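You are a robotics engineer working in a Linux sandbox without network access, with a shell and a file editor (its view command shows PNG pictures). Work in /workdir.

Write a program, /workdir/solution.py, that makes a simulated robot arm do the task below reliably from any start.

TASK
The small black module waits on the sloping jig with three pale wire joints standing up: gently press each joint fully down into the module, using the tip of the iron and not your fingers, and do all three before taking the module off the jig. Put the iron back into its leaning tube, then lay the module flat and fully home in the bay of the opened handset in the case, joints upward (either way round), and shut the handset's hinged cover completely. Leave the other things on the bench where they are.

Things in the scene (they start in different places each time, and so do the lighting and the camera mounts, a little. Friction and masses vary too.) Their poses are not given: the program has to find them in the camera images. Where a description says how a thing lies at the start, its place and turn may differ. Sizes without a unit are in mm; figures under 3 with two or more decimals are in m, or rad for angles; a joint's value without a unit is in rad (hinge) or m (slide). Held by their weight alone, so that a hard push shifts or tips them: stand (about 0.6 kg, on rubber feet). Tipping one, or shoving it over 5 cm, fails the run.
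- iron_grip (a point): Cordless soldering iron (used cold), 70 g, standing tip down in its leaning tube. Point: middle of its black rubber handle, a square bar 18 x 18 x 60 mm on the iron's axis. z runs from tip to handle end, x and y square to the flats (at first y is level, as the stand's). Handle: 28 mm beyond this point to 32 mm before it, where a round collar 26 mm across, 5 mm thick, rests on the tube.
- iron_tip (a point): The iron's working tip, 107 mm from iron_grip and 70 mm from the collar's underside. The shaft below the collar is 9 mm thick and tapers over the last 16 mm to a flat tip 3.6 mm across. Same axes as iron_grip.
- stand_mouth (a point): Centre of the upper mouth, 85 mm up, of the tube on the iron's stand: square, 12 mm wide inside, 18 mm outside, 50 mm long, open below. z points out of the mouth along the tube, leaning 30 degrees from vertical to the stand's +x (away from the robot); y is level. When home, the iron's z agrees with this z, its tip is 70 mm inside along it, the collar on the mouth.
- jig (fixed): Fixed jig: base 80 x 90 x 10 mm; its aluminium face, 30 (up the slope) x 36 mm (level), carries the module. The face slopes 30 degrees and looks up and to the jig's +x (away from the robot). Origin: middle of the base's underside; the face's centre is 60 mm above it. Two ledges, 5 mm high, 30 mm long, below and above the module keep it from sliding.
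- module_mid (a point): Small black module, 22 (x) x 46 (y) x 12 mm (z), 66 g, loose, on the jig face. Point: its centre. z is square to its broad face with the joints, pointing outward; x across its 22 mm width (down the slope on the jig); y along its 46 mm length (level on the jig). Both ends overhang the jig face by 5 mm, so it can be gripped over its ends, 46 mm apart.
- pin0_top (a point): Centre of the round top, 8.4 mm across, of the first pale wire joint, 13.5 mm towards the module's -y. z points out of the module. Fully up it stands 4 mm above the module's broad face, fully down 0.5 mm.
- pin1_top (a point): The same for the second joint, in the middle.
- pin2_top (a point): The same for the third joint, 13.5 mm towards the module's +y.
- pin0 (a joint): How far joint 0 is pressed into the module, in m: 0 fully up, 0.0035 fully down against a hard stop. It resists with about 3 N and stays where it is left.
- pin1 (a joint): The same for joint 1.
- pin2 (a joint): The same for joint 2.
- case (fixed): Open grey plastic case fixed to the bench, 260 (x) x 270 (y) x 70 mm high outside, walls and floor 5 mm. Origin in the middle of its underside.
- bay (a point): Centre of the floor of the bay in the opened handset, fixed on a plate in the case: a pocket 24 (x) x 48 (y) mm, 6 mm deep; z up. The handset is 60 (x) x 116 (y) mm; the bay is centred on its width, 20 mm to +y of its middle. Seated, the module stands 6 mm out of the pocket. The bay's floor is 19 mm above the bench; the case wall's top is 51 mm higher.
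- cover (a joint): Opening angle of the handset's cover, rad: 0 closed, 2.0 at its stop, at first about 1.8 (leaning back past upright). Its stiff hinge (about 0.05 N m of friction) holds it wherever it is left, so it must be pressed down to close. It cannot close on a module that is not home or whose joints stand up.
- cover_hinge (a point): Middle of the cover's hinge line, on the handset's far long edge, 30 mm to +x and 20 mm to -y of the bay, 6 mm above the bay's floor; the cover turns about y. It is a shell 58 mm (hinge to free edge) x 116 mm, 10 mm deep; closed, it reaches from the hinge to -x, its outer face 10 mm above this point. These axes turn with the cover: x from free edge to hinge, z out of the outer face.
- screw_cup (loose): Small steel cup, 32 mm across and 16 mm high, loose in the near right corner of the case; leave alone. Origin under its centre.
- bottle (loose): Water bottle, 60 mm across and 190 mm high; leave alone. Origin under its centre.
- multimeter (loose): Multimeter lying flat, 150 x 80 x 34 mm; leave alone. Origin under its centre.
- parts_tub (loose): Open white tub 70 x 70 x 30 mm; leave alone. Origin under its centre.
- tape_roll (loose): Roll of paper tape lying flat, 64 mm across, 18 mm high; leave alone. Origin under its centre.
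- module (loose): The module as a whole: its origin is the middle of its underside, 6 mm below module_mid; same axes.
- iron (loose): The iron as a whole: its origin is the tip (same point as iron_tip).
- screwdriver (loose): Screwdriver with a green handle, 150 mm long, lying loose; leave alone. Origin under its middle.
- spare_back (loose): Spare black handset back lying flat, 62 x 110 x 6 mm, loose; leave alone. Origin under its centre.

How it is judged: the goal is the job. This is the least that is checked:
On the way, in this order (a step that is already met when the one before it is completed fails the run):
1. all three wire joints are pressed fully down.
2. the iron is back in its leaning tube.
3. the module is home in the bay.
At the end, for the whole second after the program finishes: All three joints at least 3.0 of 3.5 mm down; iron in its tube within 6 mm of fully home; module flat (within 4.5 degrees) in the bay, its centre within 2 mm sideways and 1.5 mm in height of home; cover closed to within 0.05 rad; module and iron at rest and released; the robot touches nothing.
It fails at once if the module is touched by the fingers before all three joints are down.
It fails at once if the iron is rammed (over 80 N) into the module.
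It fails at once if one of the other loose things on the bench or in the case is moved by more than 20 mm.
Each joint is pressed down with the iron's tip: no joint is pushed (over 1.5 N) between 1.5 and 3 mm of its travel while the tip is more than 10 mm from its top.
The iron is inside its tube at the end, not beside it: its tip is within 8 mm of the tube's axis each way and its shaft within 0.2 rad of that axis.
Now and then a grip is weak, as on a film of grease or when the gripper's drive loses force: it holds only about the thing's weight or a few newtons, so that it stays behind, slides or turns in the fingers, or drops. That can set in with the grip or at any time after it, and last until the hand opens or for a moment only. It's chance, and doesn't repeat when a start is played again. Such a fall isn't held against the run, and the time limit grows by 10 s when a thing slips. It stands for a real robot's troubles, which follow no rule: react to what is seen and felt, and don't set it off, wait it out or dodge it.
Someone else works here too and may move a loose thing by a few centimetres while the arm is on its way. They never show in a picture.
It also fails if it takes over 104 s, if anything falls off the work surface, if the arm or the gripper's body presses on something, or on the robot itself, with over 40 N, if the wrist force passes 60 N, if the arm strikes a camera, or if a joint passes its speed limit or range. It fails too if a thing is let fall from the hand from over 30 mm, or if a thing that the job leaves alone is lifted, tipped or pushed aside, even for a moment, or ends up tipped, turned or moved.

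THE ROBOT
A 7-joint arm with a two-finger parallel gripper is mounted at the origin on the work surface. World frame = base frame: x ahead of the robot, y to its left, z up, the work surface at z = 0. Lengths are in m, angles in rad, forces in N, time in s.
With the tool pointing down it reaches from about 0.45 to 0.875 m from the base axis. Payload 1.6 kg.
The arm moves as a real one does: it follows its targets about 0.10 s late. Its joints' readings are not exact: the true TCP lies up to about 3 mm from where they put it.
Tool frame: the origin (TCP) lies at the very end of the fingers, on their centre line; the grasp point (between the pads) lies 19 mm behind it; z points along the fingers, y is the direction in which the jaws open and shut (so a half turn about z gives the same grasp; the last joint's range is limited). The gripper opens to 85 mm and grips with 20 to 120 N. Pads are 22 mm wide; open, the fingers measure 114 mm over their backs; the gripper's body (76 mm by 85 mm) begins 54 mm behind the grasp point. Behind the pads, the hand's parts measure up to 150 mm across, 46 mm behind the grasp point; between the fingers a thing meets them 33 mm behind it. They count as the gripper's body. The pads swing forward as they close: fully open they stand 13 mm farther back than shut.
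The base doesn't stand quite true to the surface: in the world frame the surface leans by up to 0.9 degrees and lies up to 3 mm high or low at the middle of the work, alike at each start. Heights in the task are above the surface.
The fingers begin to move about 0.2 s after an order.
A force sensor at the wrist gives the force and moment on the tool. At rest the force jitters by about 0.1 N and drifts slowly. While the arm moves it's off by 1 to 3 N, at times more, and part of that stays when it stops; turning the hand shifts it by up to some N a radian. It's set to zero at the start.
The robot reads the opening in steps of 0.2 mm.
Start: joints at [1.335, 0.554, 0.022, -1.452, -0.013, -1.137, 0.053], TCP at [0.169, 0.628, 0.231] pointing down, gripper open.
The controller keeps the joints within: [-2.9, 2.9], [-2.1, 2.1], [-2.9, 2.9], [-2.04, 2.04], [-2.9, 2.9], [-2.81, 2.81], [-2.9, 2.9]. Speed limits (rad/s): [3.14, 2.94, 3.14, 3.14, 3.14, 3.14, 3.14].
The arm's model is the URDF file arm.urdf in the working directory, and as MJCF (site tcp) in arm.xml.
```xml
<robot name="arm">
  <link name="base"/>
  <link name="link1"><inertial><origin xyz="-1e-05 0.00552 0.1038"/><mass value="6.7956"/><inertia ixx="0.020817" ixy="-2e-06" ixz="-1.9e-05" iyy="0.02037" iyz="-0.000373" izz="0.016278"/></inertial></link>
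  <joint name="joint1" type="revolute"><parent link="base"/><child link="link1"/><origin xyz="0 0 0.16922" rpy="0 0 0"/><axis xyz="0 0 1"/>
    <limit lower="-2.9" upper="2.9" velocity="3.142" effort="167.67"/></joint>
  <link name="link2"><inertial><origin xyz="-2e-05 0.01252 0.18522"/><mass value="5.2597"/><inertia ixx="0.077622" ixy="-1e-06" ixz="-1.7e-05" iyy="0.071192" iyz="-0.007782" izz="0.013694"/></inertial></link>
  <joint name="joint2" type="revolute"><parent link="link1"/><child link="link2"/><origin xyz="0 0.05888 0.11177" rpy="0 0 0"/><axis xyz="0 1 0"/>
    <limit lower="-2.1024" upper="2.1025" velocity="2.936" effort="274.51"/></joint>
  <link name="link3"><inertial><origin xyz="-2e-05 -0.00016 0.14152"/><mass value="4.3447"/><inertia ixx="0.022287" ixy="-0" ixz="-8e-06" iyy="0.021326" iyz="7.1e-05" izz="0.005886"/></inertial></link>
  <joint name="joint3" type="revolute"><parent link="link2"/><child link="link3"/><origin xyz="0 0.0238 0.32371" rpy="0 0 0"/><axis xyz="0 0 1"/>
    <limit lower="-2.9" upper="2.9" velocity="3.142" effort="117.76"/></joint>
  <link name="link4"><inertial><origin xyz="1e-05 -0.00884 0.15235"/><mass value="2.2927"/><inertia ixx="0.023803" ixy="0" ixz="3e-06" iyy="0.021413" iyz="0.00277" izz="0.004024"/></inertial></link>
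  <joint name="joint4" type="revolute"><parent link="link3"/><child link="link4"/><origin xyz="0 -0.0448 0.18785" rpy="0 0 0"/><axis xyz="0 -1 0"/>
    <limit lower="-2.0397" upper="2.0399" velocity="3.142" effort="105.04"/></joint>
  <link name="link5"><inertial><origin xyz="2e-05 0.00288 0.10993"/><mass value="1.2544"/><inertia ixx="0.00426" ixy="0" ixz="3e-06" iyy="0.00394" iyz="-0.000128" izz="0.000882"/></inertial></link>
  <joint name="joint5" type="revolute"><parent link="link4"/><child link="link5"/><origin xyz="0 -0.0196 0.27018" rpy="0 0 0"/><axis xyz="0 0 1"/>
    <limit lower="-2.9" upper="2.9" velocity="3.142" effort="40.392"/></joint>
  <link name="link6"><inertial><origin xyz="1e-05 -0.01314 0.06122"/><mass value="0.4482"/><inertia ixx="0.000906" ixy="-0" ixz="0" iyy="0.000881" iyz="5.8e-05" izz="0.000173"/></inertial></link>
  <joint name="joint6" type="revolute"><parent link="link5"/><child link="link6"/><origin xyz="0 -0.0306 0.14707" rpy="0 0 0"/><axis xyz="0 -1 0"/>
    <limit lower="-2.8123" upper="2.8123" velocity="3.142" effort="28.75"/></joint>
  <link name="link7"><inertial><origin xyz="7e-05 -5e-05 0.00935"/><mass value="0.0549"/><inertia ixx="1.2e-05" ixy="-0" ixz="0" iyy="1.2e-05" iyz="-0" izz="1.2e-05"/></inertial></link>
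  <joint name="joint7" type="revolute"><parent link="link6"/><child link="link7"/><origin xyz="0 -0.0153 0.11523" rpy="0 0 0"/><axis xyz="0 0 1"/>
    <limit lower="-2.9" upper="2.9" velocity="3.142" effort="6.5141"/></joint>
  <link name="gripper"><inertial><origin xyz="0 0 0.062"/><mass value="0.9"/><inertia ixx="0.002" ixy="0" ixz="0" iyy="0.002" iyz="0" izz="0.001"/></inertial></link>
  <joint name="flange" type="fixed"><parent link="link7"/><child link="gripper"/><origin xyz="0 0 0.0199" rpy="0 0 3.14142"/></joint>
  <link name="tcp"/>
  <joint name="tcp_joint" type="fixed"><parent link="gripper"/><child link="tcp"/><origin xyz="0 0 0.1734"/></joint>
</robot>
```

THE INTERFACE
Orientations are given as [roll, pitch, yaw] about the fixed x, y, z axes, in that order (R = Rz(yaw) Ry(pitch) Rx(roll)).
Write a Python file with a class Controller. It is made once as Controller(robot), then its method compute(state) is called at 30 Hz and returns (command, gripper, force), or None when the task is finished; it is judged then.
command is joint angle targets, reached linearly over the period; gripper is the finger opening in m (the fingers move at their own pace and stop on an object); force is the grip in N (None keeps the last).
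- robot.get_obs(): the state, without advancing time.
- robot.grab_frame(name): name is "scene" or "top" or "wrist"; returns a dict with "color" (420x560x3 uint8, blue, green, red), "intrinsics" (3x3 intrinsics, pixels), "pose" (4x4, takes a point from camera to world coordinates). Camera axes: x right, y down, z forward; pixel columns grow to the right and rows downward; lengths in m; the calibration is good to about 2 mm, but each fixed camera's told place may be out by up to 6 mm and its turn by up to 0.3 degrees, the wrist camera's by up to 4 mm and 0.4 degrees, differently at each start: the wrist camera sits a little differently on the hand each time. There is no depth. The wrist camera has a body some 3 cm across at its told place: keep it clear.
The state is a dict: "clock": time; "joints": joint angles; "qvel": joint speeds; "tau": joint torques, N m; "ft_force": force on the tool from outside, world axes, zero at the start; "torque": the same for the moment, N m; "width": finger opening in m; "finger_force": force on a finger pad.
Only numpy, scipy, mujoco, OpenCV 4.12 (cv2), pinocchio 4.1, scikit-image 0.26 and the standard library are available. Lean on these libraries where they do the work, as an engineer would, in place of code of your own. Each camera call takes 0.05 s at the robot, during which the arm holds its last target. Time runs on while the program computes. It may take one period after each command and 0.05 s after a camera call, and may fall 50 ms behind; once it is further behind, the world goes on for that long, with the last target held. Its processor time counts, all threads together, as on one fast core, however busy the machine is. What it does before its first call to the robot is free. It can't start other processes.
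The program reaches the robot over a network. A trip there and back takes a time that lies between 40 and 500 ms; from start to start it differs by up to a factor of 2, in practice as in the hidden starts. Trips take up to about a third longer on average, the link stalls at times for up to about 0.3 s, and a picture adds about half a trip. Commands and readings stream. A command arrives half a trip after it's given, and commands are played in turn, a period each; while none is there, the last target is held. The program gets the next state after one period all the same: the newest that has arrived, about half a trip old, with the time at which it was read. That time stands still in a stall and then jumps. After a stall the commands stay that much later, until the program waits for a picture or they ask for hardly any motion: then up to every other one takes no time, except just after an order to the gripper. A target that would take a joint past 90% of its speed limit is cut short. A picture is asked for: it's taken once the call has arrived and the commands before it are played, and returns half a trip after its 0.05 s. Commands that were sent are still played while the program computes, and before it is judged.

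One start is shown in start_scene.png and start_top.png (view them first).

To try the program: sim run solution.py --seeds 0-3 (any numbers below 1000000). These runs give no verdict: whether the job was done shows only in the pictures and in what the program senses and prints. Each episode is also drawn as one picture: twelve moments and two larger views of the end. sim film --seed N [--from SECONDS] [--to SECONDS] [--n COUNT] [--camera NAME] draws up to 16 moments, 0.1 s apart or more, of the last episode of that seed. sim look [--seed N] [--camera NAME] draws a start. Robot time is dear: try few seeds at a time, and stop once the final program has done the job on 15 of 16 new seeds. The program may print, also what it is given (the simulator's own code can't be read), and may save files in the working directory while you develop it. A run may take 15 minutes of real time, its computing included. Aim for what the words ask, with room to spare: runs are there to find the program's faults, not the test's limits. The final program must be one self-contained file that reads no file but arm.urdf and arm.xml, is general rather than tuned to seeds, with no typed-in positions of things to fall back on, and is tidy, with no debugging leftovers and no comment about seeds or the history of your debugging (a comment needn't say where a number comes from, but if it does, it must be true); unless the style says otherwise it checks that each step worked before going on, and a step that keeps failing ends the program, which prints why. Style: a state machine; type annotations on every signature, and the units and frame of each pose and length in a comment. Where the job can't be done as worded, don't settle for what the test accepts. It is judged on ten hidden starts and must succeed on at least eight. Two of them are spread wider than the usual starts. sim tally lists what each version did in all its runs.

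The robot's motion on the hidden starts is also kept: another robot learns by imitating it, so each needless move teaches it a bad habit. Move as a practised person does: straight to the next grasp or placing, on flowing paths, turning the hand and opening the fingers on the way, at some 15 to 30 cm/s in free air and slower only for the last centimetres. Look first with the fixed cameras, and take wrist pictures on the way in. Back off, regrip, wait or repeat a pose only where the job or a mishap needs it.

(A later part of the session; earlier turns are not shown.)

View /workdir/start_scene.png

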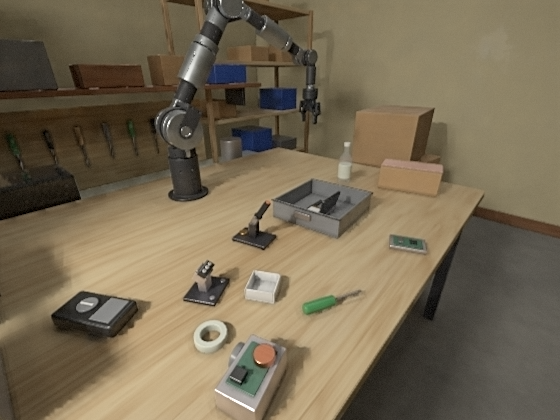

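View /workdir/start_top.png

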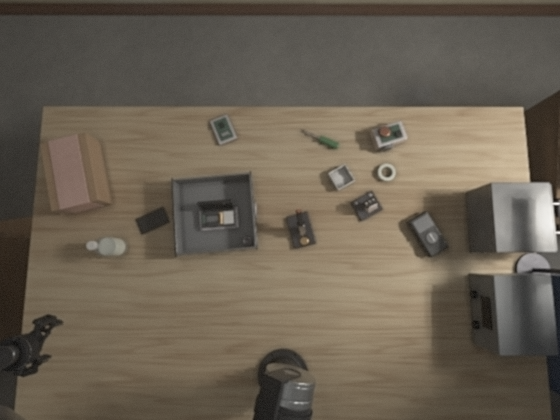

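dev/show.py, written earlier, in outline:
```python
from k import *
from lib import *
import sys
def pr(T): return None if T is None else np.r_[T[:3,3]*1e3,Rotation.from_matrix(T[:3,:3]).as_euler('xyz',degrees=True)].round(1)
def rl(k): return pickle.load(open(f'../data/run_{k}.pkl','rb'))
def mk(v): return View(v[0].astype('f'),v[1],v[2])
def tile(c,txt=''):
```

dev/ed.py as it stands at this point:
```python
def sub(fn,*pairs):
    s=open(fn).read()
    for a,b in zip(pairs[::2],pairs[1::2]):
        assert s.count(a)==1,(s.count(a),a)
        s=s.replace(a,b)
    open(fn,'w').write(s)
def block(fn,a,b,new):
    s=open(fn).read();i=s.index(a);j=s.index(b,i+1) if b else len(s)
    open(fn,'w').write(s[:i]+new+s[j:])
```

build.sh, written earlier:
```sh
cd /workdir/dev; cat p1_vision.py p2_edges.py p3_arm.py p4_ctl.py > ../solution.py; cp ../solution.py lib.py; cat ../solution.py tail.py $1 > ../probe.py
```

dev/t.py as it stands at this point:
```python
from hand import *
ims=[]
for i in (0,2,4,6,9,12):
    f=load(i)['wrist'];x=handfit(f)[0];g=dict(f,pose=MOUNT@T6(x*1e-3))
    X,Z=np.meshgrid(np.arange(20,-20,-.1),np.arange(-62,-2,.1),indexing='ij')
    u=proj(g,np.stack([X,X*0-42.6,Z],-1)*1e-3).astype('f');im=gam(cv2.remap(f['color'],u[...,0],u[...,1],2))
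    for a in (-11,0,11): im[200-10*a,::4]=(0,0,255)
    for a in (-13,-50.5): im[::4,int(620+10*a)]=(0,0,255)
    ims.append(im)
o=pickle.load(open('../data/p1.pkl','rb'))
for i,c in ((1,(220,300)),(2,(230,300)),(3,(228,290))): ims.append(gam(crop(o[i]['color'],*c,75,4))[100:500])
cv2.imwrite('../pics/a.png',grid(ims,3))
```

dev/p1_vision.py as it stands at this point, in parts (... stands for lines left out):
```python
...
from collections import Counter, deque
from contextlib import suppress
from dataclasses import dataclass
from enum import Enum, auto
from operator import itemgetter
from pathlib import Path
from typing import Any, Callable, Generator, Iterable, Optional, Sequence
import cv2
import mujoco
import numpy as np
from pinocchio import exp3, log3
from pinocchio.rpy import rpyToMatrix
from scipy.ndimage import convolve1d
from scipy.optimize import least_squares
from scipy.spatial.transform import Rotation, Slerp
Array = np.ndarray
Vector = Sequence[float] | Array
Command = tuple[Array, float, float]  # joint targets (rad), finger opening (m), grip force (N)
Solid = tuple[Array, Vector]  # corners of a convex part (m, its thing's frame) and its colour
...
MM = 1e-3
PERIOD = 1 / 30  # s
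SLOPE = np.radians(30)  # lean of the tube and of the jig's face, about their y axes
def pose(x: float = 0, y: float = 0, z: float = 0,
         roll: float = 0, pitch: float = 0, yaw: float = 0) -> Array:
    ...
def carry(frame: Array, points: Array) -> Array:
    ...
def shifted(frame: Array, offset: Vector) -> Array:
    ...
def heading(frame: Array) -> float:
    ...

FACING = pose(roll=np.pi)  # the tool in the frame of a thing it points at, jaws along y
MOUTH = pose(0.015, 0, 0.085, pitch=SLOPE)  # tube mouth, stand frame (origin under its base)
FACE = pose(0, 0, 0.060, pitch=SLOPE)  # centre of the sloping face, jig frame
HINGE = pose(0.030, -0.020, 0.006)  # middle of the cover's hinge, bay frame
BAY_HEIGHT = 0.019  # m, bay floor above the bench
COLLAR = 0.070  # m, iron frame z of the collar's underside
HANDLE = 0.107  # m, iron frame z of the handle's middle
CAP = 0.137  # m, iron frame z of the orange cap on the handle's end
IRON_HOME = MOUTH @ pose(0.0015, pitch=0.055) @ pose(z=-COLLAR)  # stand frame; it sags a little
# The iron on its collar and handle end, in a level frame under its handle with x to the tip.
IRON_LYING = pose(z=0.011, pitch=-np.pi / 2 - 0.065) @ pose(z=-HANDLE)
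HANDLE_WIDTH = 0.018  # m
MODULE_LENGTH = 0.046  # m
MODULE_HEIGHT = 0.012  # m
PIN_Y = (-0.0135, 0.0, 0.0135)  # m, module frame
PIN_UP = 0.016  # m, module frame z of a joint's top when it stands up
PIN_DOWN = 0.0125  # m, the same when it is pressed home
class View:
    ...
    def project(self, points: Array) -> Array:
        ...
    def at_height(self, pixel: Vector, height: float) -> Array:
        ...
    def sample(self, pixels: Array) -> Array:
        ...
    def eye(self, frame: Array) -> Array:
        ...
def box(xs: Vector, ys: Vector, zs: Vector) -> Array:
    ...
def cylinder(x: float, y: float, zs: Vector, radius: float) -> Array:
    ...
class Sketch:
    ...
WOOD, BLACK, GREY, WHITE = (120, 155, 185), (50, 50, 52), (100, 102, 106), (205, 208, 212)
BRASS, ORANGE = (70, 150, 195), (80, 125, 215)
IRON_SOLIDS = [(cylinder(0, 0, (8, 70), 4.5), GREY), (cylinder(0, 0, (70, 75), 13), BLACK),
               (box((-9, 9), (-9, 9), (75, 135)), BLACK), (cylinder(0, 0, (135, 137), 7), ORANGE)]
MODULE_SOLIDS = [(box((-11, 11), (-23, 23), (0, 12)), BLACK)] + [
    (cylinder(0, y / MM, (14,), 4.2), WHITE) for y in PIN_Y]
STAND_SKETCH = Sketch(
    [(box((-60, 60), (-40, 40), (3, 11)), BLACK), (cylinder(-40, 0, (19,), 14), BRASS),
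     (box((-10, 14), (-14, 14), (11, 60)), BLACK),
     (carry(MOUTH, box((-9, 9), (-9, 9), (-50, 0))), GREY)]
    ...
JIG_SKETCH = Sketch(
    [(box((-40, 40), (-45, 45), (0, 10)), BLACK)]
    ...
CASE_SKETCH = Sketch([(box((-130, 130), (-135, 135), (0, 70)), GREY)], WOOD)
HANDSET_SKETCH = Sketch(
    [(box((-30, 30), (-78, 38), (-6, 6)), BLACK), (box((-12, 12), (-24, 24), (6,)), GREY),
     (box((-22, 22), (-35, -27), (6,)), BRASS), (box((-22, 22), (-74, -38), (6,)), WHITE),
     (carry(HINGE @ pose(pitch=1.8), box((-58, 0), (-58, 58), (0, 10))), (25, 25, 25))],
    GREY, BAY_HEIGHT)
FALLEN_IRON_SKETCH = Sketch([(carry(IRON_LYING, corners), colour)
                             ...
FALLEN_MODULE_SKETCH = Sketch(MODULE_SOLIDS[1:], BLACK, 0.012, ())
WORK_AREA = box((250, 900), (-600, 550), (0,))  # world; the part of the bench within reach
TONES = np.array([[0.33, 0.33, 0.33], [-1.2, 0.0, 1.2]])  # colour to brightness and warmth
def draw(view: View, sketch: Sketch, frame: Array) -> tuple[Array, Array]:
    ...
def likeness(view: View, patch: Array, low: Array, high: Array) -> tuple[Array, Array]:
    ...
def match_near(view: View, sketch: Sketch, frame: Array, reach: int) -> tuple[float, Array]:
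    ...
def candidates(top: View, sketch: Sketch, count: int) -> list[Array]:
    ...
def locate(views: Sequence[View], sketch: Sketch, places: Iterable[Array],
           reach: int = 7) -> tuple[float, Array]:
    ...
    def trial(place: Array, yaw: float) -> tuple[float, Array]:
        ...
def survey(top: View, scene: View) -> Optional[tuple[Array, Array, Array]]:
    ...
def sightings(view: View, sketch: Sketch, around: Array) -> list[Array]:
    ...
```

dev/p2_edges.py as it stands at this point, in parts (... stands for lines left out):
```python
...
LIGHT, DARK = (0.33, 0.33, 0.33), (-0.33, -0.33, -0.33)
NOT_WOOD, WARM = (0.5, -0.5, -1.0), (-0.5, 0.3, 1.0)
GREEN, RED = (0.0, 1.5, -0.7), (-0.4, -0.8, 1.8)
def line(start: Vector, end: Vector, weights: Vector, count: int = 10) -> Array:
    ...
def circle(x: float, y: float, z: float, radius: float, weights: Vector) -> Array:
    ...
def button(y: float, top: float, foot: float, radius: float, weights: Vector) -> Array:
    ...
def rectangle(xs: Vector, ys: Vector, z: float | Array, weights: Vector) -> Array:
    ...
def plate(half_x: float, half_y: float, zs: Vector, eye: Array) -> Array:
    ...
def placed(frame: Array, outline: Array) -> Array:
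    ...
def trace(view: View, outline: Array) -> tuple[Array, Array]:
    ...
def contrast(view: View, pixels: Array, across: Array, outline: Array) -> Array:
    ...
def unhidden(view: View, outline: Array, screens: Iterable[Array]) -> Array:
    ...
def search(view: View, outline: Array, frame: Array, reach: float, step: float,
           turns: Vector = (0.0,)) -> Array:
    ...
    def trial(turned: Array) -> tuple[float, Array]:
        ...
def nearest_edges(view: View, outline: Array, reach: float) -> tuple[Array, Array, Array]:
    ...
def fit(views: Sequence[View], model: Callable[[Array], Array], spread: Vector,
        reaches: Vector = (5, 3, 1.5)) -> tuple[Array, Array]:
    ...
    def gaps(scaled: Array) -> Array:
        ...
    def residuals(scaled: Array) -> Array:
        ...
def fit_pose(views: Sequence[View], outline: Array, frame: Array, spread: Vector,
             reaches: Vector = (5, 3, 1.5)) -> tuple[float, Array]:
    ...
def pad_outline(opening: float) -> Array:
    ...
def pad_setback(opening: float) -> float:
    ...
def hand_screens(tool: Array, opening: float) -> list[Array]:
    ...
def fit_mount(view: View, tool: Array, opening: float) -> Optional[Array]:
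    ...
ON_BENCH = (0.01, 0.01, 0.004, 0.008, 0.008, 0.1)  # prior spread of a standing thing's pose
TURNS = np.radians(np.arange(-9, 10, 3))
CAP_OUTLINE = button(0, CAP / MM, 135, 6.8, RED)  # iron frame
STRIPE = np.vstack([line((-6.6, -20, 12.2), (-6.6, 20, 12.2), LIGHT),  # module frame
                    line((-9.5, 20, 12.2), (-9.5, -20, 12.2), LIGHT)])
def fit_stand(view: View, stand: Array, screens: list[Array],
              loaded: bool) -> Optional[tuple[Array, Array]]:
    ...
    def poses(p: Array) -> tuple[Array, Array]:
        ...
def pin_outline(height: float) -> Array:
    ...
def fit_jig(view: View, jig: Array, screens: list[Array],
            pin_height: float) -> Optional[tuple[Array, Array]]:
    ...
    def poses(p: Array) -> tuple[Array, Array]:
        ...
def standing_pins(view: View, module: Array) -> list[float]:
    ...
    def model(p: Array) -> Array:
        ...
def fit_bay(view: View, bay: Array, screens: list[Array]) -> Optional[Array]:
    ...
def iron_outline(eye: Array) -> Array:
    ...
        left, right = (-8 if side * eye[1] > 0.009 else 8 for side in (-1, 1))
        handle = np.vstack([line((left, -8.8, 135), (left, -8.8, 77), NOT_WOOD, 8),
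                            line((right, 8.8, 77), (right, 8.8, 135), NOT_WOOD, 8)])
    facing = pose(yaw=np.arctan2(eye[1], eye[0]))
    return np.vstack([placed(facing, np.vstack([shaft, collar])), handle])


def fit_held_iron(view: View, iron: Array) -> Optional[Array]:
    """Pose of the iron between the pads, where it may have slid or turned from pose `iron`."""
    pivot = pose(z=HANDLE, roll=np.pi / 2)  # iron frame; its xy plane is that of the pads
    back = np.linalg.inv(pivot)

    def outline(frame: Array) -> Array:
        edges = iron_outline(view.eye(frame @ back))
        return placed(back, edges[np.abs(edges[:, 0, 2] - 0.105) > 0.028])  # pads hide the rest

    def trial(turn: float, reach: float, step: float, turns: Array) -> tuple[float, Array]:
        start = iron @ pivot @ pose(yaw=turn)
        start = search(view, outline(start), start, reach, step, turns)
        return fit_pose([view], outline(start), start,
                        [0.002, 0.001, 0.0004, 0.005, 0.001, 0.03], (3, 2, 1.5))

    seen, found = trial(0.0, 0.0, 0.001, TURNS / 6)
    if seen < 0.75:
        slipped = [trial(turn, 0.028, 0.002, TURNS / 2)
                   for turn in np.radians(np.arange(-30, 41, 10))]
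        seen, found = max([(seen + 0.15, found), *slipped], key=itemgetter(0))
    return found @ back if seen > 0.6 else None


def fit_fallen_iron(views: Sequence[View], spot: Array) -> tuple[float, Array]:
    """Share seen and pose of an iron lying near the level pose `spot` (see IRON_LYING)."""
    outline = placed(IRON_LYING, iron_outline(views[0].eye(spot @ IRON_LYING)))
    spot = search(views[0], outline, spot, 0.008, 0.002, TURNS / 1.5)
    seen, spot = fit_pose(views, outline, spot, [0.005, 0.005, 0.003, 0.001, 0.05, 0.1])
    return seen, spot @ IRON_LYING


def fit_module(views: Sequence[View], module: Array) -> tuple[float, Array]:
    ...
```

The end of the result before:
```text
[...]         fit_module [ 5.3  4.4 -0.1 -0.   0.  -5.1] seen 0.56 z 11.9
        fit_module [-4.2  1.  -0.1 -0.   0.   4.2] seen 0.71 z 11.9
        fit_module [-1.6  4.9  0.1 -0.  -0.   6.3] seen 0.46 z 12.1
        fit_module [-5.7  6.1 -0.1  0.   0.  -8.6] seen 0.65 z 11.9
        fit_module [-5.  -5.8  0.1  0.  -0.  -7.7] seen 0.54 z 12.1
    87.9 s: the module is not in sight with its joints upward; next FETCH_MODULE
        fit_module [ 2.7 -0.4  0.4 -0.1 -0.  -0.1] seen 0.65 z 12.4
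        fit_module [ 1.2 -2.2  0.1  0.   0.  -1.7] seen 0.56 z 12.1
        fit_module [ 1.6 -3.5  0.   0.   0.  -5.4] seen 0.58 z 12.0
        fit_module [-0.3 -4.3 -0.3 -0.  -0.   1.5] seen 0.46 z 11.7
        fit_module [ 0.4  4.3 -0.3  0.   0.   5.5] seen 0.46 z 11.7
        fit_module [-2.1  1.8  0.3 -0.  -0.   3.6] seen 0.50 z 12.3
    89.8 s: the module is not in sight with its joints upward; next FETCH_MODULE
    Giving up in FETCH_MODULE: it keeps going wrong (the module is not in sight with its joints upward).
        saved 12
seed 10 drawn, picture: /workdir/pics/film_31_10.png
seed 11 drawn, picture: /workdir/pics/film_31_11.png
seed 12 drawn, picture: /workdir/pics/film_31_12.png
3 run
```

```bash
cd /workdir/dev; export OMP_NUM_THREADS=1 OPENBLAS_NUM_THREADS=1; cat > pics.py <<'E'
from show import *
ims=[]
for a in sys.argv[1:]:
    k,t0,t1=a.split(':')
    for c,t,im,K,T in rl(k)[1]:
        if float(t0)<=t<=float(t1): im=gam(im,.8);cv2.putText(im,f'{k} {t:.1f}',(5,20),0,.7,(0,0,255),2);ims.append(im)
cv2.imwrite('../pics/a.png',grid(ims,4 if len(ims)>9 else 3))
E
python pics.py 10:8:20 12:17:63 12:77:82.5 11:19:21; python -c "
from show import *
trace_(11,'press_joints/press',6)" | head -50
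```

View /workdir/pics/a.png

```text
ress/step_to 14.39 [0.  0.  1.2] [-0.1  0.  -0.4] [-0.5 -0.1 -0.1] 17.0 68
ress/step_to 14.58 [0. 0. 3.] [0.1 0.1 0.1] [-0.5  0.  -0.6] 17.3 37
ress/step_to 14.79 [0.  0.  4.8] [0.  0.1 2.2] [-0.5 -0.2 -0.7] 17.9 12
ress/step_to 14.98 [0.  0.  6.6] [0.  0.1 3.5] [-0.5 -0.2 -2.1] 17.9 12
ress/step_to 15.19 [0.  0.  7.4] [0.  0.1 5.6] [-0.7 -0.2 -1.7] 17.9 12
ress/step_to 15.39 [0.  0.1 7.7] [-0.   0.   7.2] [-0.6 -0.1 -1.7] 17.9 11
ress/step_to 15.59 [0.  0.1 8. ] [0.1 0.  7.5] [-0.4  0.  -2. ] 17.9 11
ress/step_to 15.79 [0.  0.1 8.3] [0.1 0.  7.9] [-0.4 -0.  -2.1] 17.9 11
ress/step_to 15.99 [0.  0.1 8.6] [0.  0.1 8.1] [-0.4 -0.3 -1.9] 17.9 11
ress/step_to 16.19 [0.  0.1 8.9] [0.  0.1 8.5] [-0.5 -0.3 -1.9] 17.9 12
ress/step_to 16.39 [0.  0.1 9.2] [0.  0.1 8.7] [-0.3 -0.5 -2. ] 17.9 12
ress/step_to 16.59 [0.  0.1 9.5] [0.  0.1 9. ] [-0.3 -0.2 -1.8] 17.9 12
ress/step_to 16.77 [0.  0.1 9.8] [0.  0.1 9.3] [-0.5 -0.2 -1.9] 17.9 12
ress/step_to 16.97 [ 0.   0.1 10.1] [0.  0.1 9.6] [-0.4 -0.2 -2. ] 17.9 12
ress/step_to 17.19 [ 0.   0.1 10.4] [0.  0.  9.9] [-0.3 -0.  -1.9] 17.9 12
ress/step_to 17.38 [ 0.   0.1 10.7] [ 0.   0.  10.2] [-0.4 -0.  -1.7] 17.9 12
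ress/step_to 17.59 [ 0.   0.1 11. ] [ 0.   0.  10.5] [-0.3 -0.1 -1.8] 17.9 12
ress/step_to 17.79 [ 0.   0.1 11.3] [ 0.   0.  10.8] [-0.2 -0.1 -2. ] 17.9 12
ress/step_to 17.99 [ 0.   0.1 11.6] [ 0.   0.  11.1] [-0.2  0.1 -1.8] 17.9 12
ress/step_to 18.19 [ 0.   0.1 11.9] [ 0.   0.1 11.4] [-0.2 -0.4 -1.7] 17.9 12
ress/step_to 18.38 [ 0.   0.1 12.2] [ 0.   0.2 11.8] [-0.3 -0.2 -1.7] 17.9 12
ress/step_to 18.58 [ 0.   0.1 12.5] [ 0.   0.2 12.1] [-0.4 -0.2 -1.8] 17.9 12
ress/step_to 18.79 [ 0.   0.1 12.8] [ 0.   0.2 12.4] [-0.3 -0.5 -1.8] 17.9 12
s/press/wait 21.11 [0.4 0.4 2. ] [-0.3 -0.4 -1.4] [-0.4 -0.   0.2] 16.8 68
ress/step_to 21.31 [0.4 0.4 3.5] [0.3 0.5 1.8] [-0.2 -0.2 -0.6] 16.8 68
ress/step_to 21.50 [0.4 0.4 4.2] [0.4 0.6 2.4] [-0.2 -0.  -0.5] 16.8 68
ress/step_to 21.70 [0.4 0.4 5.3] [0.3 0.5 3.5] [-0.7 -0.1 -0.3] 16.8 68
ress/step_to 21.91 [0.4 0.4 6.9] [0.3 0.5 5.1] [-0.7 -0.4 -0.1] 16.8 68
ress/step_to 22.11 [0.4 0.4 7.8] [0.4 0.5 6. ] [-0.7  0.1 -0.3] 16.8 68
ress/step_to 22.29 [0.4 0.4 8.9] [0.3 0.4 7.1] [-0.3 -0.3 -0.2] 16.8 68
ress/step_to 22.51 [ 0.4  0.4 10.3] [0.3 0.4 8.5] [-0.4 -0.3 -0.5] 16.8 68
ress/step_to 22.71 [ 0.4  0.5 11.2] [0.4 0.3 9.5] [-0.4  0.1 -0.3] 16.8 68
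ress/step_to 22.91 [ 0.4  0.5 12.3] [ 0.4  0.3 10.5] [-0.5 -0.1 -0.6] 16.8 68
ress/step_to 23.11 [ 0.4  0.5 13.7] [ 0.4  0.3 11.9] [-0.3 -0.2 -0.2] 16.8 68
ress/step_to 23.31 [ 0.4  0.5 14.5] [ 0.4  0.3 12.7] [-0.7 -0.1 -3.5] 16.8 68
ress/step_to 23.51 [ 0.4  0.5 15.3] [ 0.3  0.4 13.5] [-0.6 -0.8 -3.2] 16.8 68
ress/step_to 38.32 [ 0.3 -0.8  0.2] [ 0.3 -0.6 -0.9] [-0.4 -0.3 -0.2] 17.0 68
ress/step_to 38.52 [ 0.3 -0.8  1. ] [ 0.4 -0.5 -0.8] [-0.6 -0.2 -0.6] 17.0 68
ress/step_to 38.73 [ 0.3 -0.8  2.5] [ 0.2 -0.5  0.7] [-0.5  0.  -0.3] 17.0 68
ress/step_to 38.92 [ 0.3 -0.7  3.6] [ 0.3 -0.5  1.9] [-0.2 -0.2 -0.5] 17.0 68
ress/step_to 39.12 [ 0.3 -0.7  4.6] [ 0.3 -0.6  2.8] [-0.4  0.  -0.8] 17.0 68
ress/step_to 39.32 [ 0.3 -0.7  6. ] [ 0.3 -0.7  4.2] [-0.5 -0.1 -0.6] 17.0 68
ress/step_to 39.43 [ 0.3 -0.7  6.5] [ 0.4 -0.7  4.7] [-0.5 -0.2 -0.4] 17.0 68
ress/step_to 39.73 [ 0.3 -0.7  7.5] [ 0.3 -0.8  5.7] [-0.8 -0.1 -3.8] 17.0 69
ress/step_to 40.71 [  0.  -14.3   2.6] [  0.2 -14.5   1.5] [-0.4 -0.3 -0.3] 17.0 68
ress/step_to 40.92 [  0.  -14.2   4.4] [  0.1 -14.6   1.8] [-0.5  0.1 -0.6] 17.0 68
ress/step_to 41.12 [  0.  -14.2   6.2] [  0.1 -14.7   3.1] [-0.6 -0.1 -3.5] 17.0 69
ress/step_to 41.33 [  0.  -14.2   7.5] [  0.1 -14.7   4.9] [-0.8  0.1 -3.8] 17.0 69
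ress/step_to 42.32 [ -0.3 -27.7   2.7] [ -0.1 -27.9   1.8] [-0.4 -0.2 -0.3] 17.0 68
ress/step_to 42.52 [ -0.3 -27.7   4.5] [ -0.2 -28.    2. ] [-0.2  0.1 -0.5] 17.0 68
```

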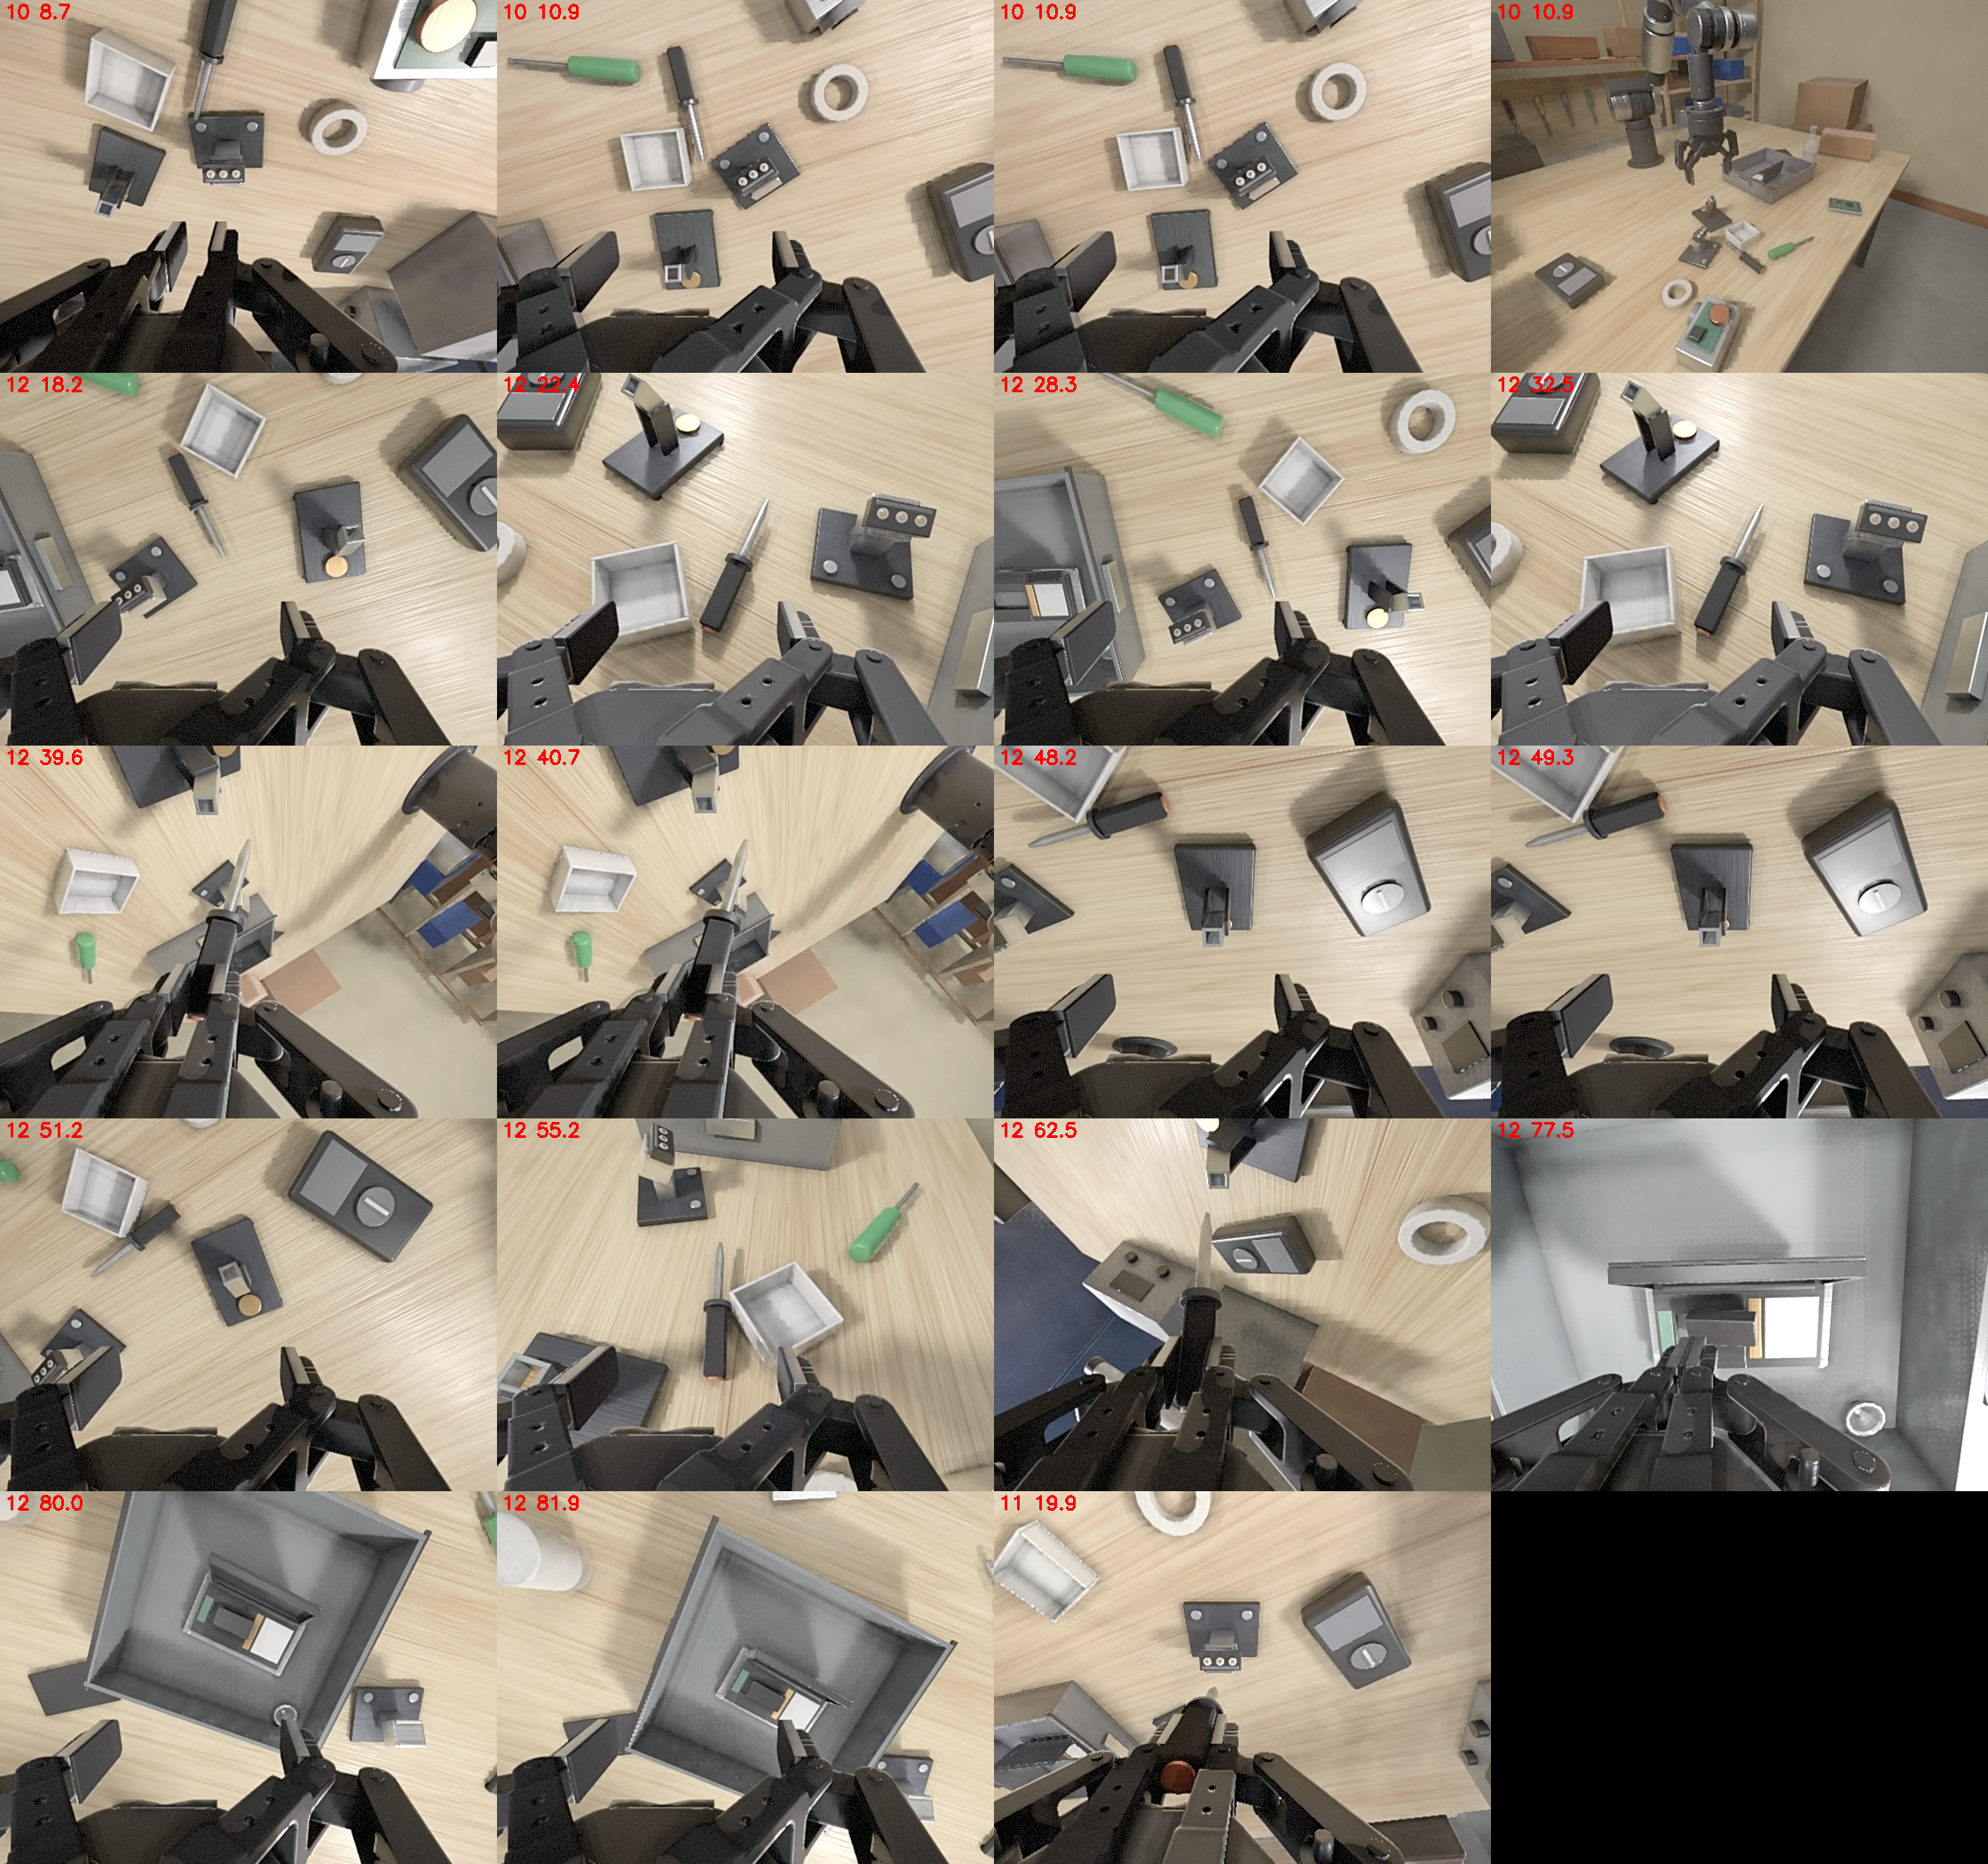

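```bash
cd /workdir/dev; export OMP_NUM_THREADS=1 OPENBLAS_NUM_THREADS=1; python - <<'E'
from ed import *
sub('p1_vision.py',"HANDLE = 0.107  # m, iron frame z of the handle's middle","HANDLE = 0.097  # m, iron frame z of the grasp point: the pads end just behind the collar")
block('p2_edges.py',"    def trial(turn: float, reach","def fit_fallen_iron",'''    def refined(start: Array) -> tuple[float, Array]:
        return fit_pose([view], outline(start), start,
                        [0.003, 0.004, 0.0004, 0.004, 0.001, 0.04], (5, 3, 2, 1.5))

    expected = iron @ pivot
    seen, found = refined(expected)
    if seen < 0.88:
        starts = [expected @ pose(yaw=turn) for turn in np.radians(np.arange(-30, 41, 10))]
        slipped = [refined(search(view, outline(start), start, 0.028, 0.002, TURNS / 2))
                   for start in starts]
        seen, found = max([(seen + 0.05, found), *slipped], key=itemgetter(0))
    return found @ back if seen > 0.6 else None


''')
sub('p2_edges.py',"[0.005, 0.005, 0.003, 0.001, 0.05, 0.1]","[0.005, 0.005, 0.0002, 0.001, 0.005, 0.1]")
E
sh build.sh; cat > t6.py <<'E'
from show import *
import time
rg=np.random.default_rng(0);ims=[]
for k in (11,12):
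  for c in rl(k)[2]:
    if c[0]=='fit_held_iron':
        t=time.time();x=fit_held_iron(mk(c[1]),c[2]);print(k,None if x is None else pr(np.linalg.inv(c[2])@x),'%.2f'%(time.time()-t))
        v=mk(c[1]);y=c[2] if x is None else x;ims.append(over(v,[placed(y,iron_outline(v.eye(y)))],(245,220),125,2))
cv2.imwrite('../pics/a.png',grid(ims,4))
for k in range(10):
  for c in rl(k)[2]:
    if c[0]=='fit_held_iron':
        v=mk(c[1]);t=time.time();x=fit_held_iron(v,c[2]);o=[pr(np.linalg.inv(c[2])@x),'%.2f'%(time.time()-t)]
        for dz,a in ((5,0),(10,0),(20,0),(0,-.1),(8,-.3)):
            y=fit_held_iron(v,x@pose(z=.1+dz,pitch=a)@pose(z=-.1));o.append(None if y is None else round(np.linalg.norm((y-x)[:3,3])*1e3,1))
        print(k,*o)
E
python t6.py
```

View /workdir/pics/a.png

```text
11 [-0.6 -0.3 -0.3 -0.2  0.2  0. ] 0.01
11 [-0.1  0.1  8.1 -0.1  2.7 -0. ] 0.01
11 [ 0.7 -0.4  6.  -0.1  1.2 -0. ] 0.01
11 [ 0.4 -0.3  2.8  0.1  0.5 -0. ] 0.01
11 [-0.2 -0.3 -0.8 -0.3  0.   0. ] 0.01
11 [-0.  -0.1 -0.4 -0.1 -0.2 -0. ] 0.01
12 [-0.6  0.4  0.4  0.1  0.4 -0. ] 0.01
12 None 0.26
12 None 0.28
12 [-2.1  0.3  1.3  0.1  0.6  0. ] 0.28
12 [ 0.2 -0.   0.1 -0.1 -0.2  0. ] 0.27
0 [-0.6  0.2  0.9  0.   0.4 -0. ] 0.01 None None None 0.1 None
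0 [ 2.7  0.1 -1.2 -0.1 -0.1 -0. ] 0.01 5000.1 None None 0.3 8027.6
1 [-0.7  0.6  0.4  0.1  0.3 -0. ] 0.01 None None None 0.2 None
1 [-0.1  0.1 -1.2 -0.1 -0.2 -0. ] 0.01 None None None 0.2 None
2 [-0.2  0.1  1.8 -0.1  0.4 -0. ] 0.01 None None None 1.0 None
2 [-0.4  0.1 -1.2 -0.1 -0.   0. ] 0.01 None None None 0.4 None
3 [-2.8  0.4 -0.5 -0.   1.1  0. ] 0.01 None None None 0.5 None
3 [-0.3  0.1 -0.9 -0.1 -0.1 -0. ] 0.01 None None None 0.5 None
4 [-1.  -0.3 -1.5 -0.2  0.2  0. ] 0.01 None None None 0.2 None
4 [-0.1  0.1 -1.9 -0.  -0.5  0. ] 0.01 None None None 1.0 None
5 [-0.7 -0.1  0.5 -0.2  0.5  0. ] 0.01 None None None 1.0 None
5 [-0.7  0.3 -1.3 -0.   0.1  0. ] 0.01 None None None 0.7 None
6 [-0.6  0.2  1.1  0.   0.3  0. ] 0.01 5012.9 None None 0.4 None
6 [-0.3  0.  -1.5 -0.1  0.  -0. ] 0.29 None None None 1.1 None
7 [-0.5  0.2  1.3 -0.1  0.7  0. ] 0.01 None None None 0.3 None
7 [-0.3  0.2 -0.8 -0.1  0.5 -0. ] 0.01 None None None 0.1 None
8 [-0.8 -0.   0.3 -0.1  0.3  0. ] 0.01 None None None 0.2 None
8 [ 0.4 -0.  -0.7 -0.1 -0.4  0. ] 0.01 None None None 1.0 None
9 [-0.9  0.   1.  -0.1  0.7  0. ] 0.01 None None None 0.2 None
9 [-0.1  0.1 -1.2 -0.1 -0.2  0. ] 0.01 None None None 0.6 None
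```

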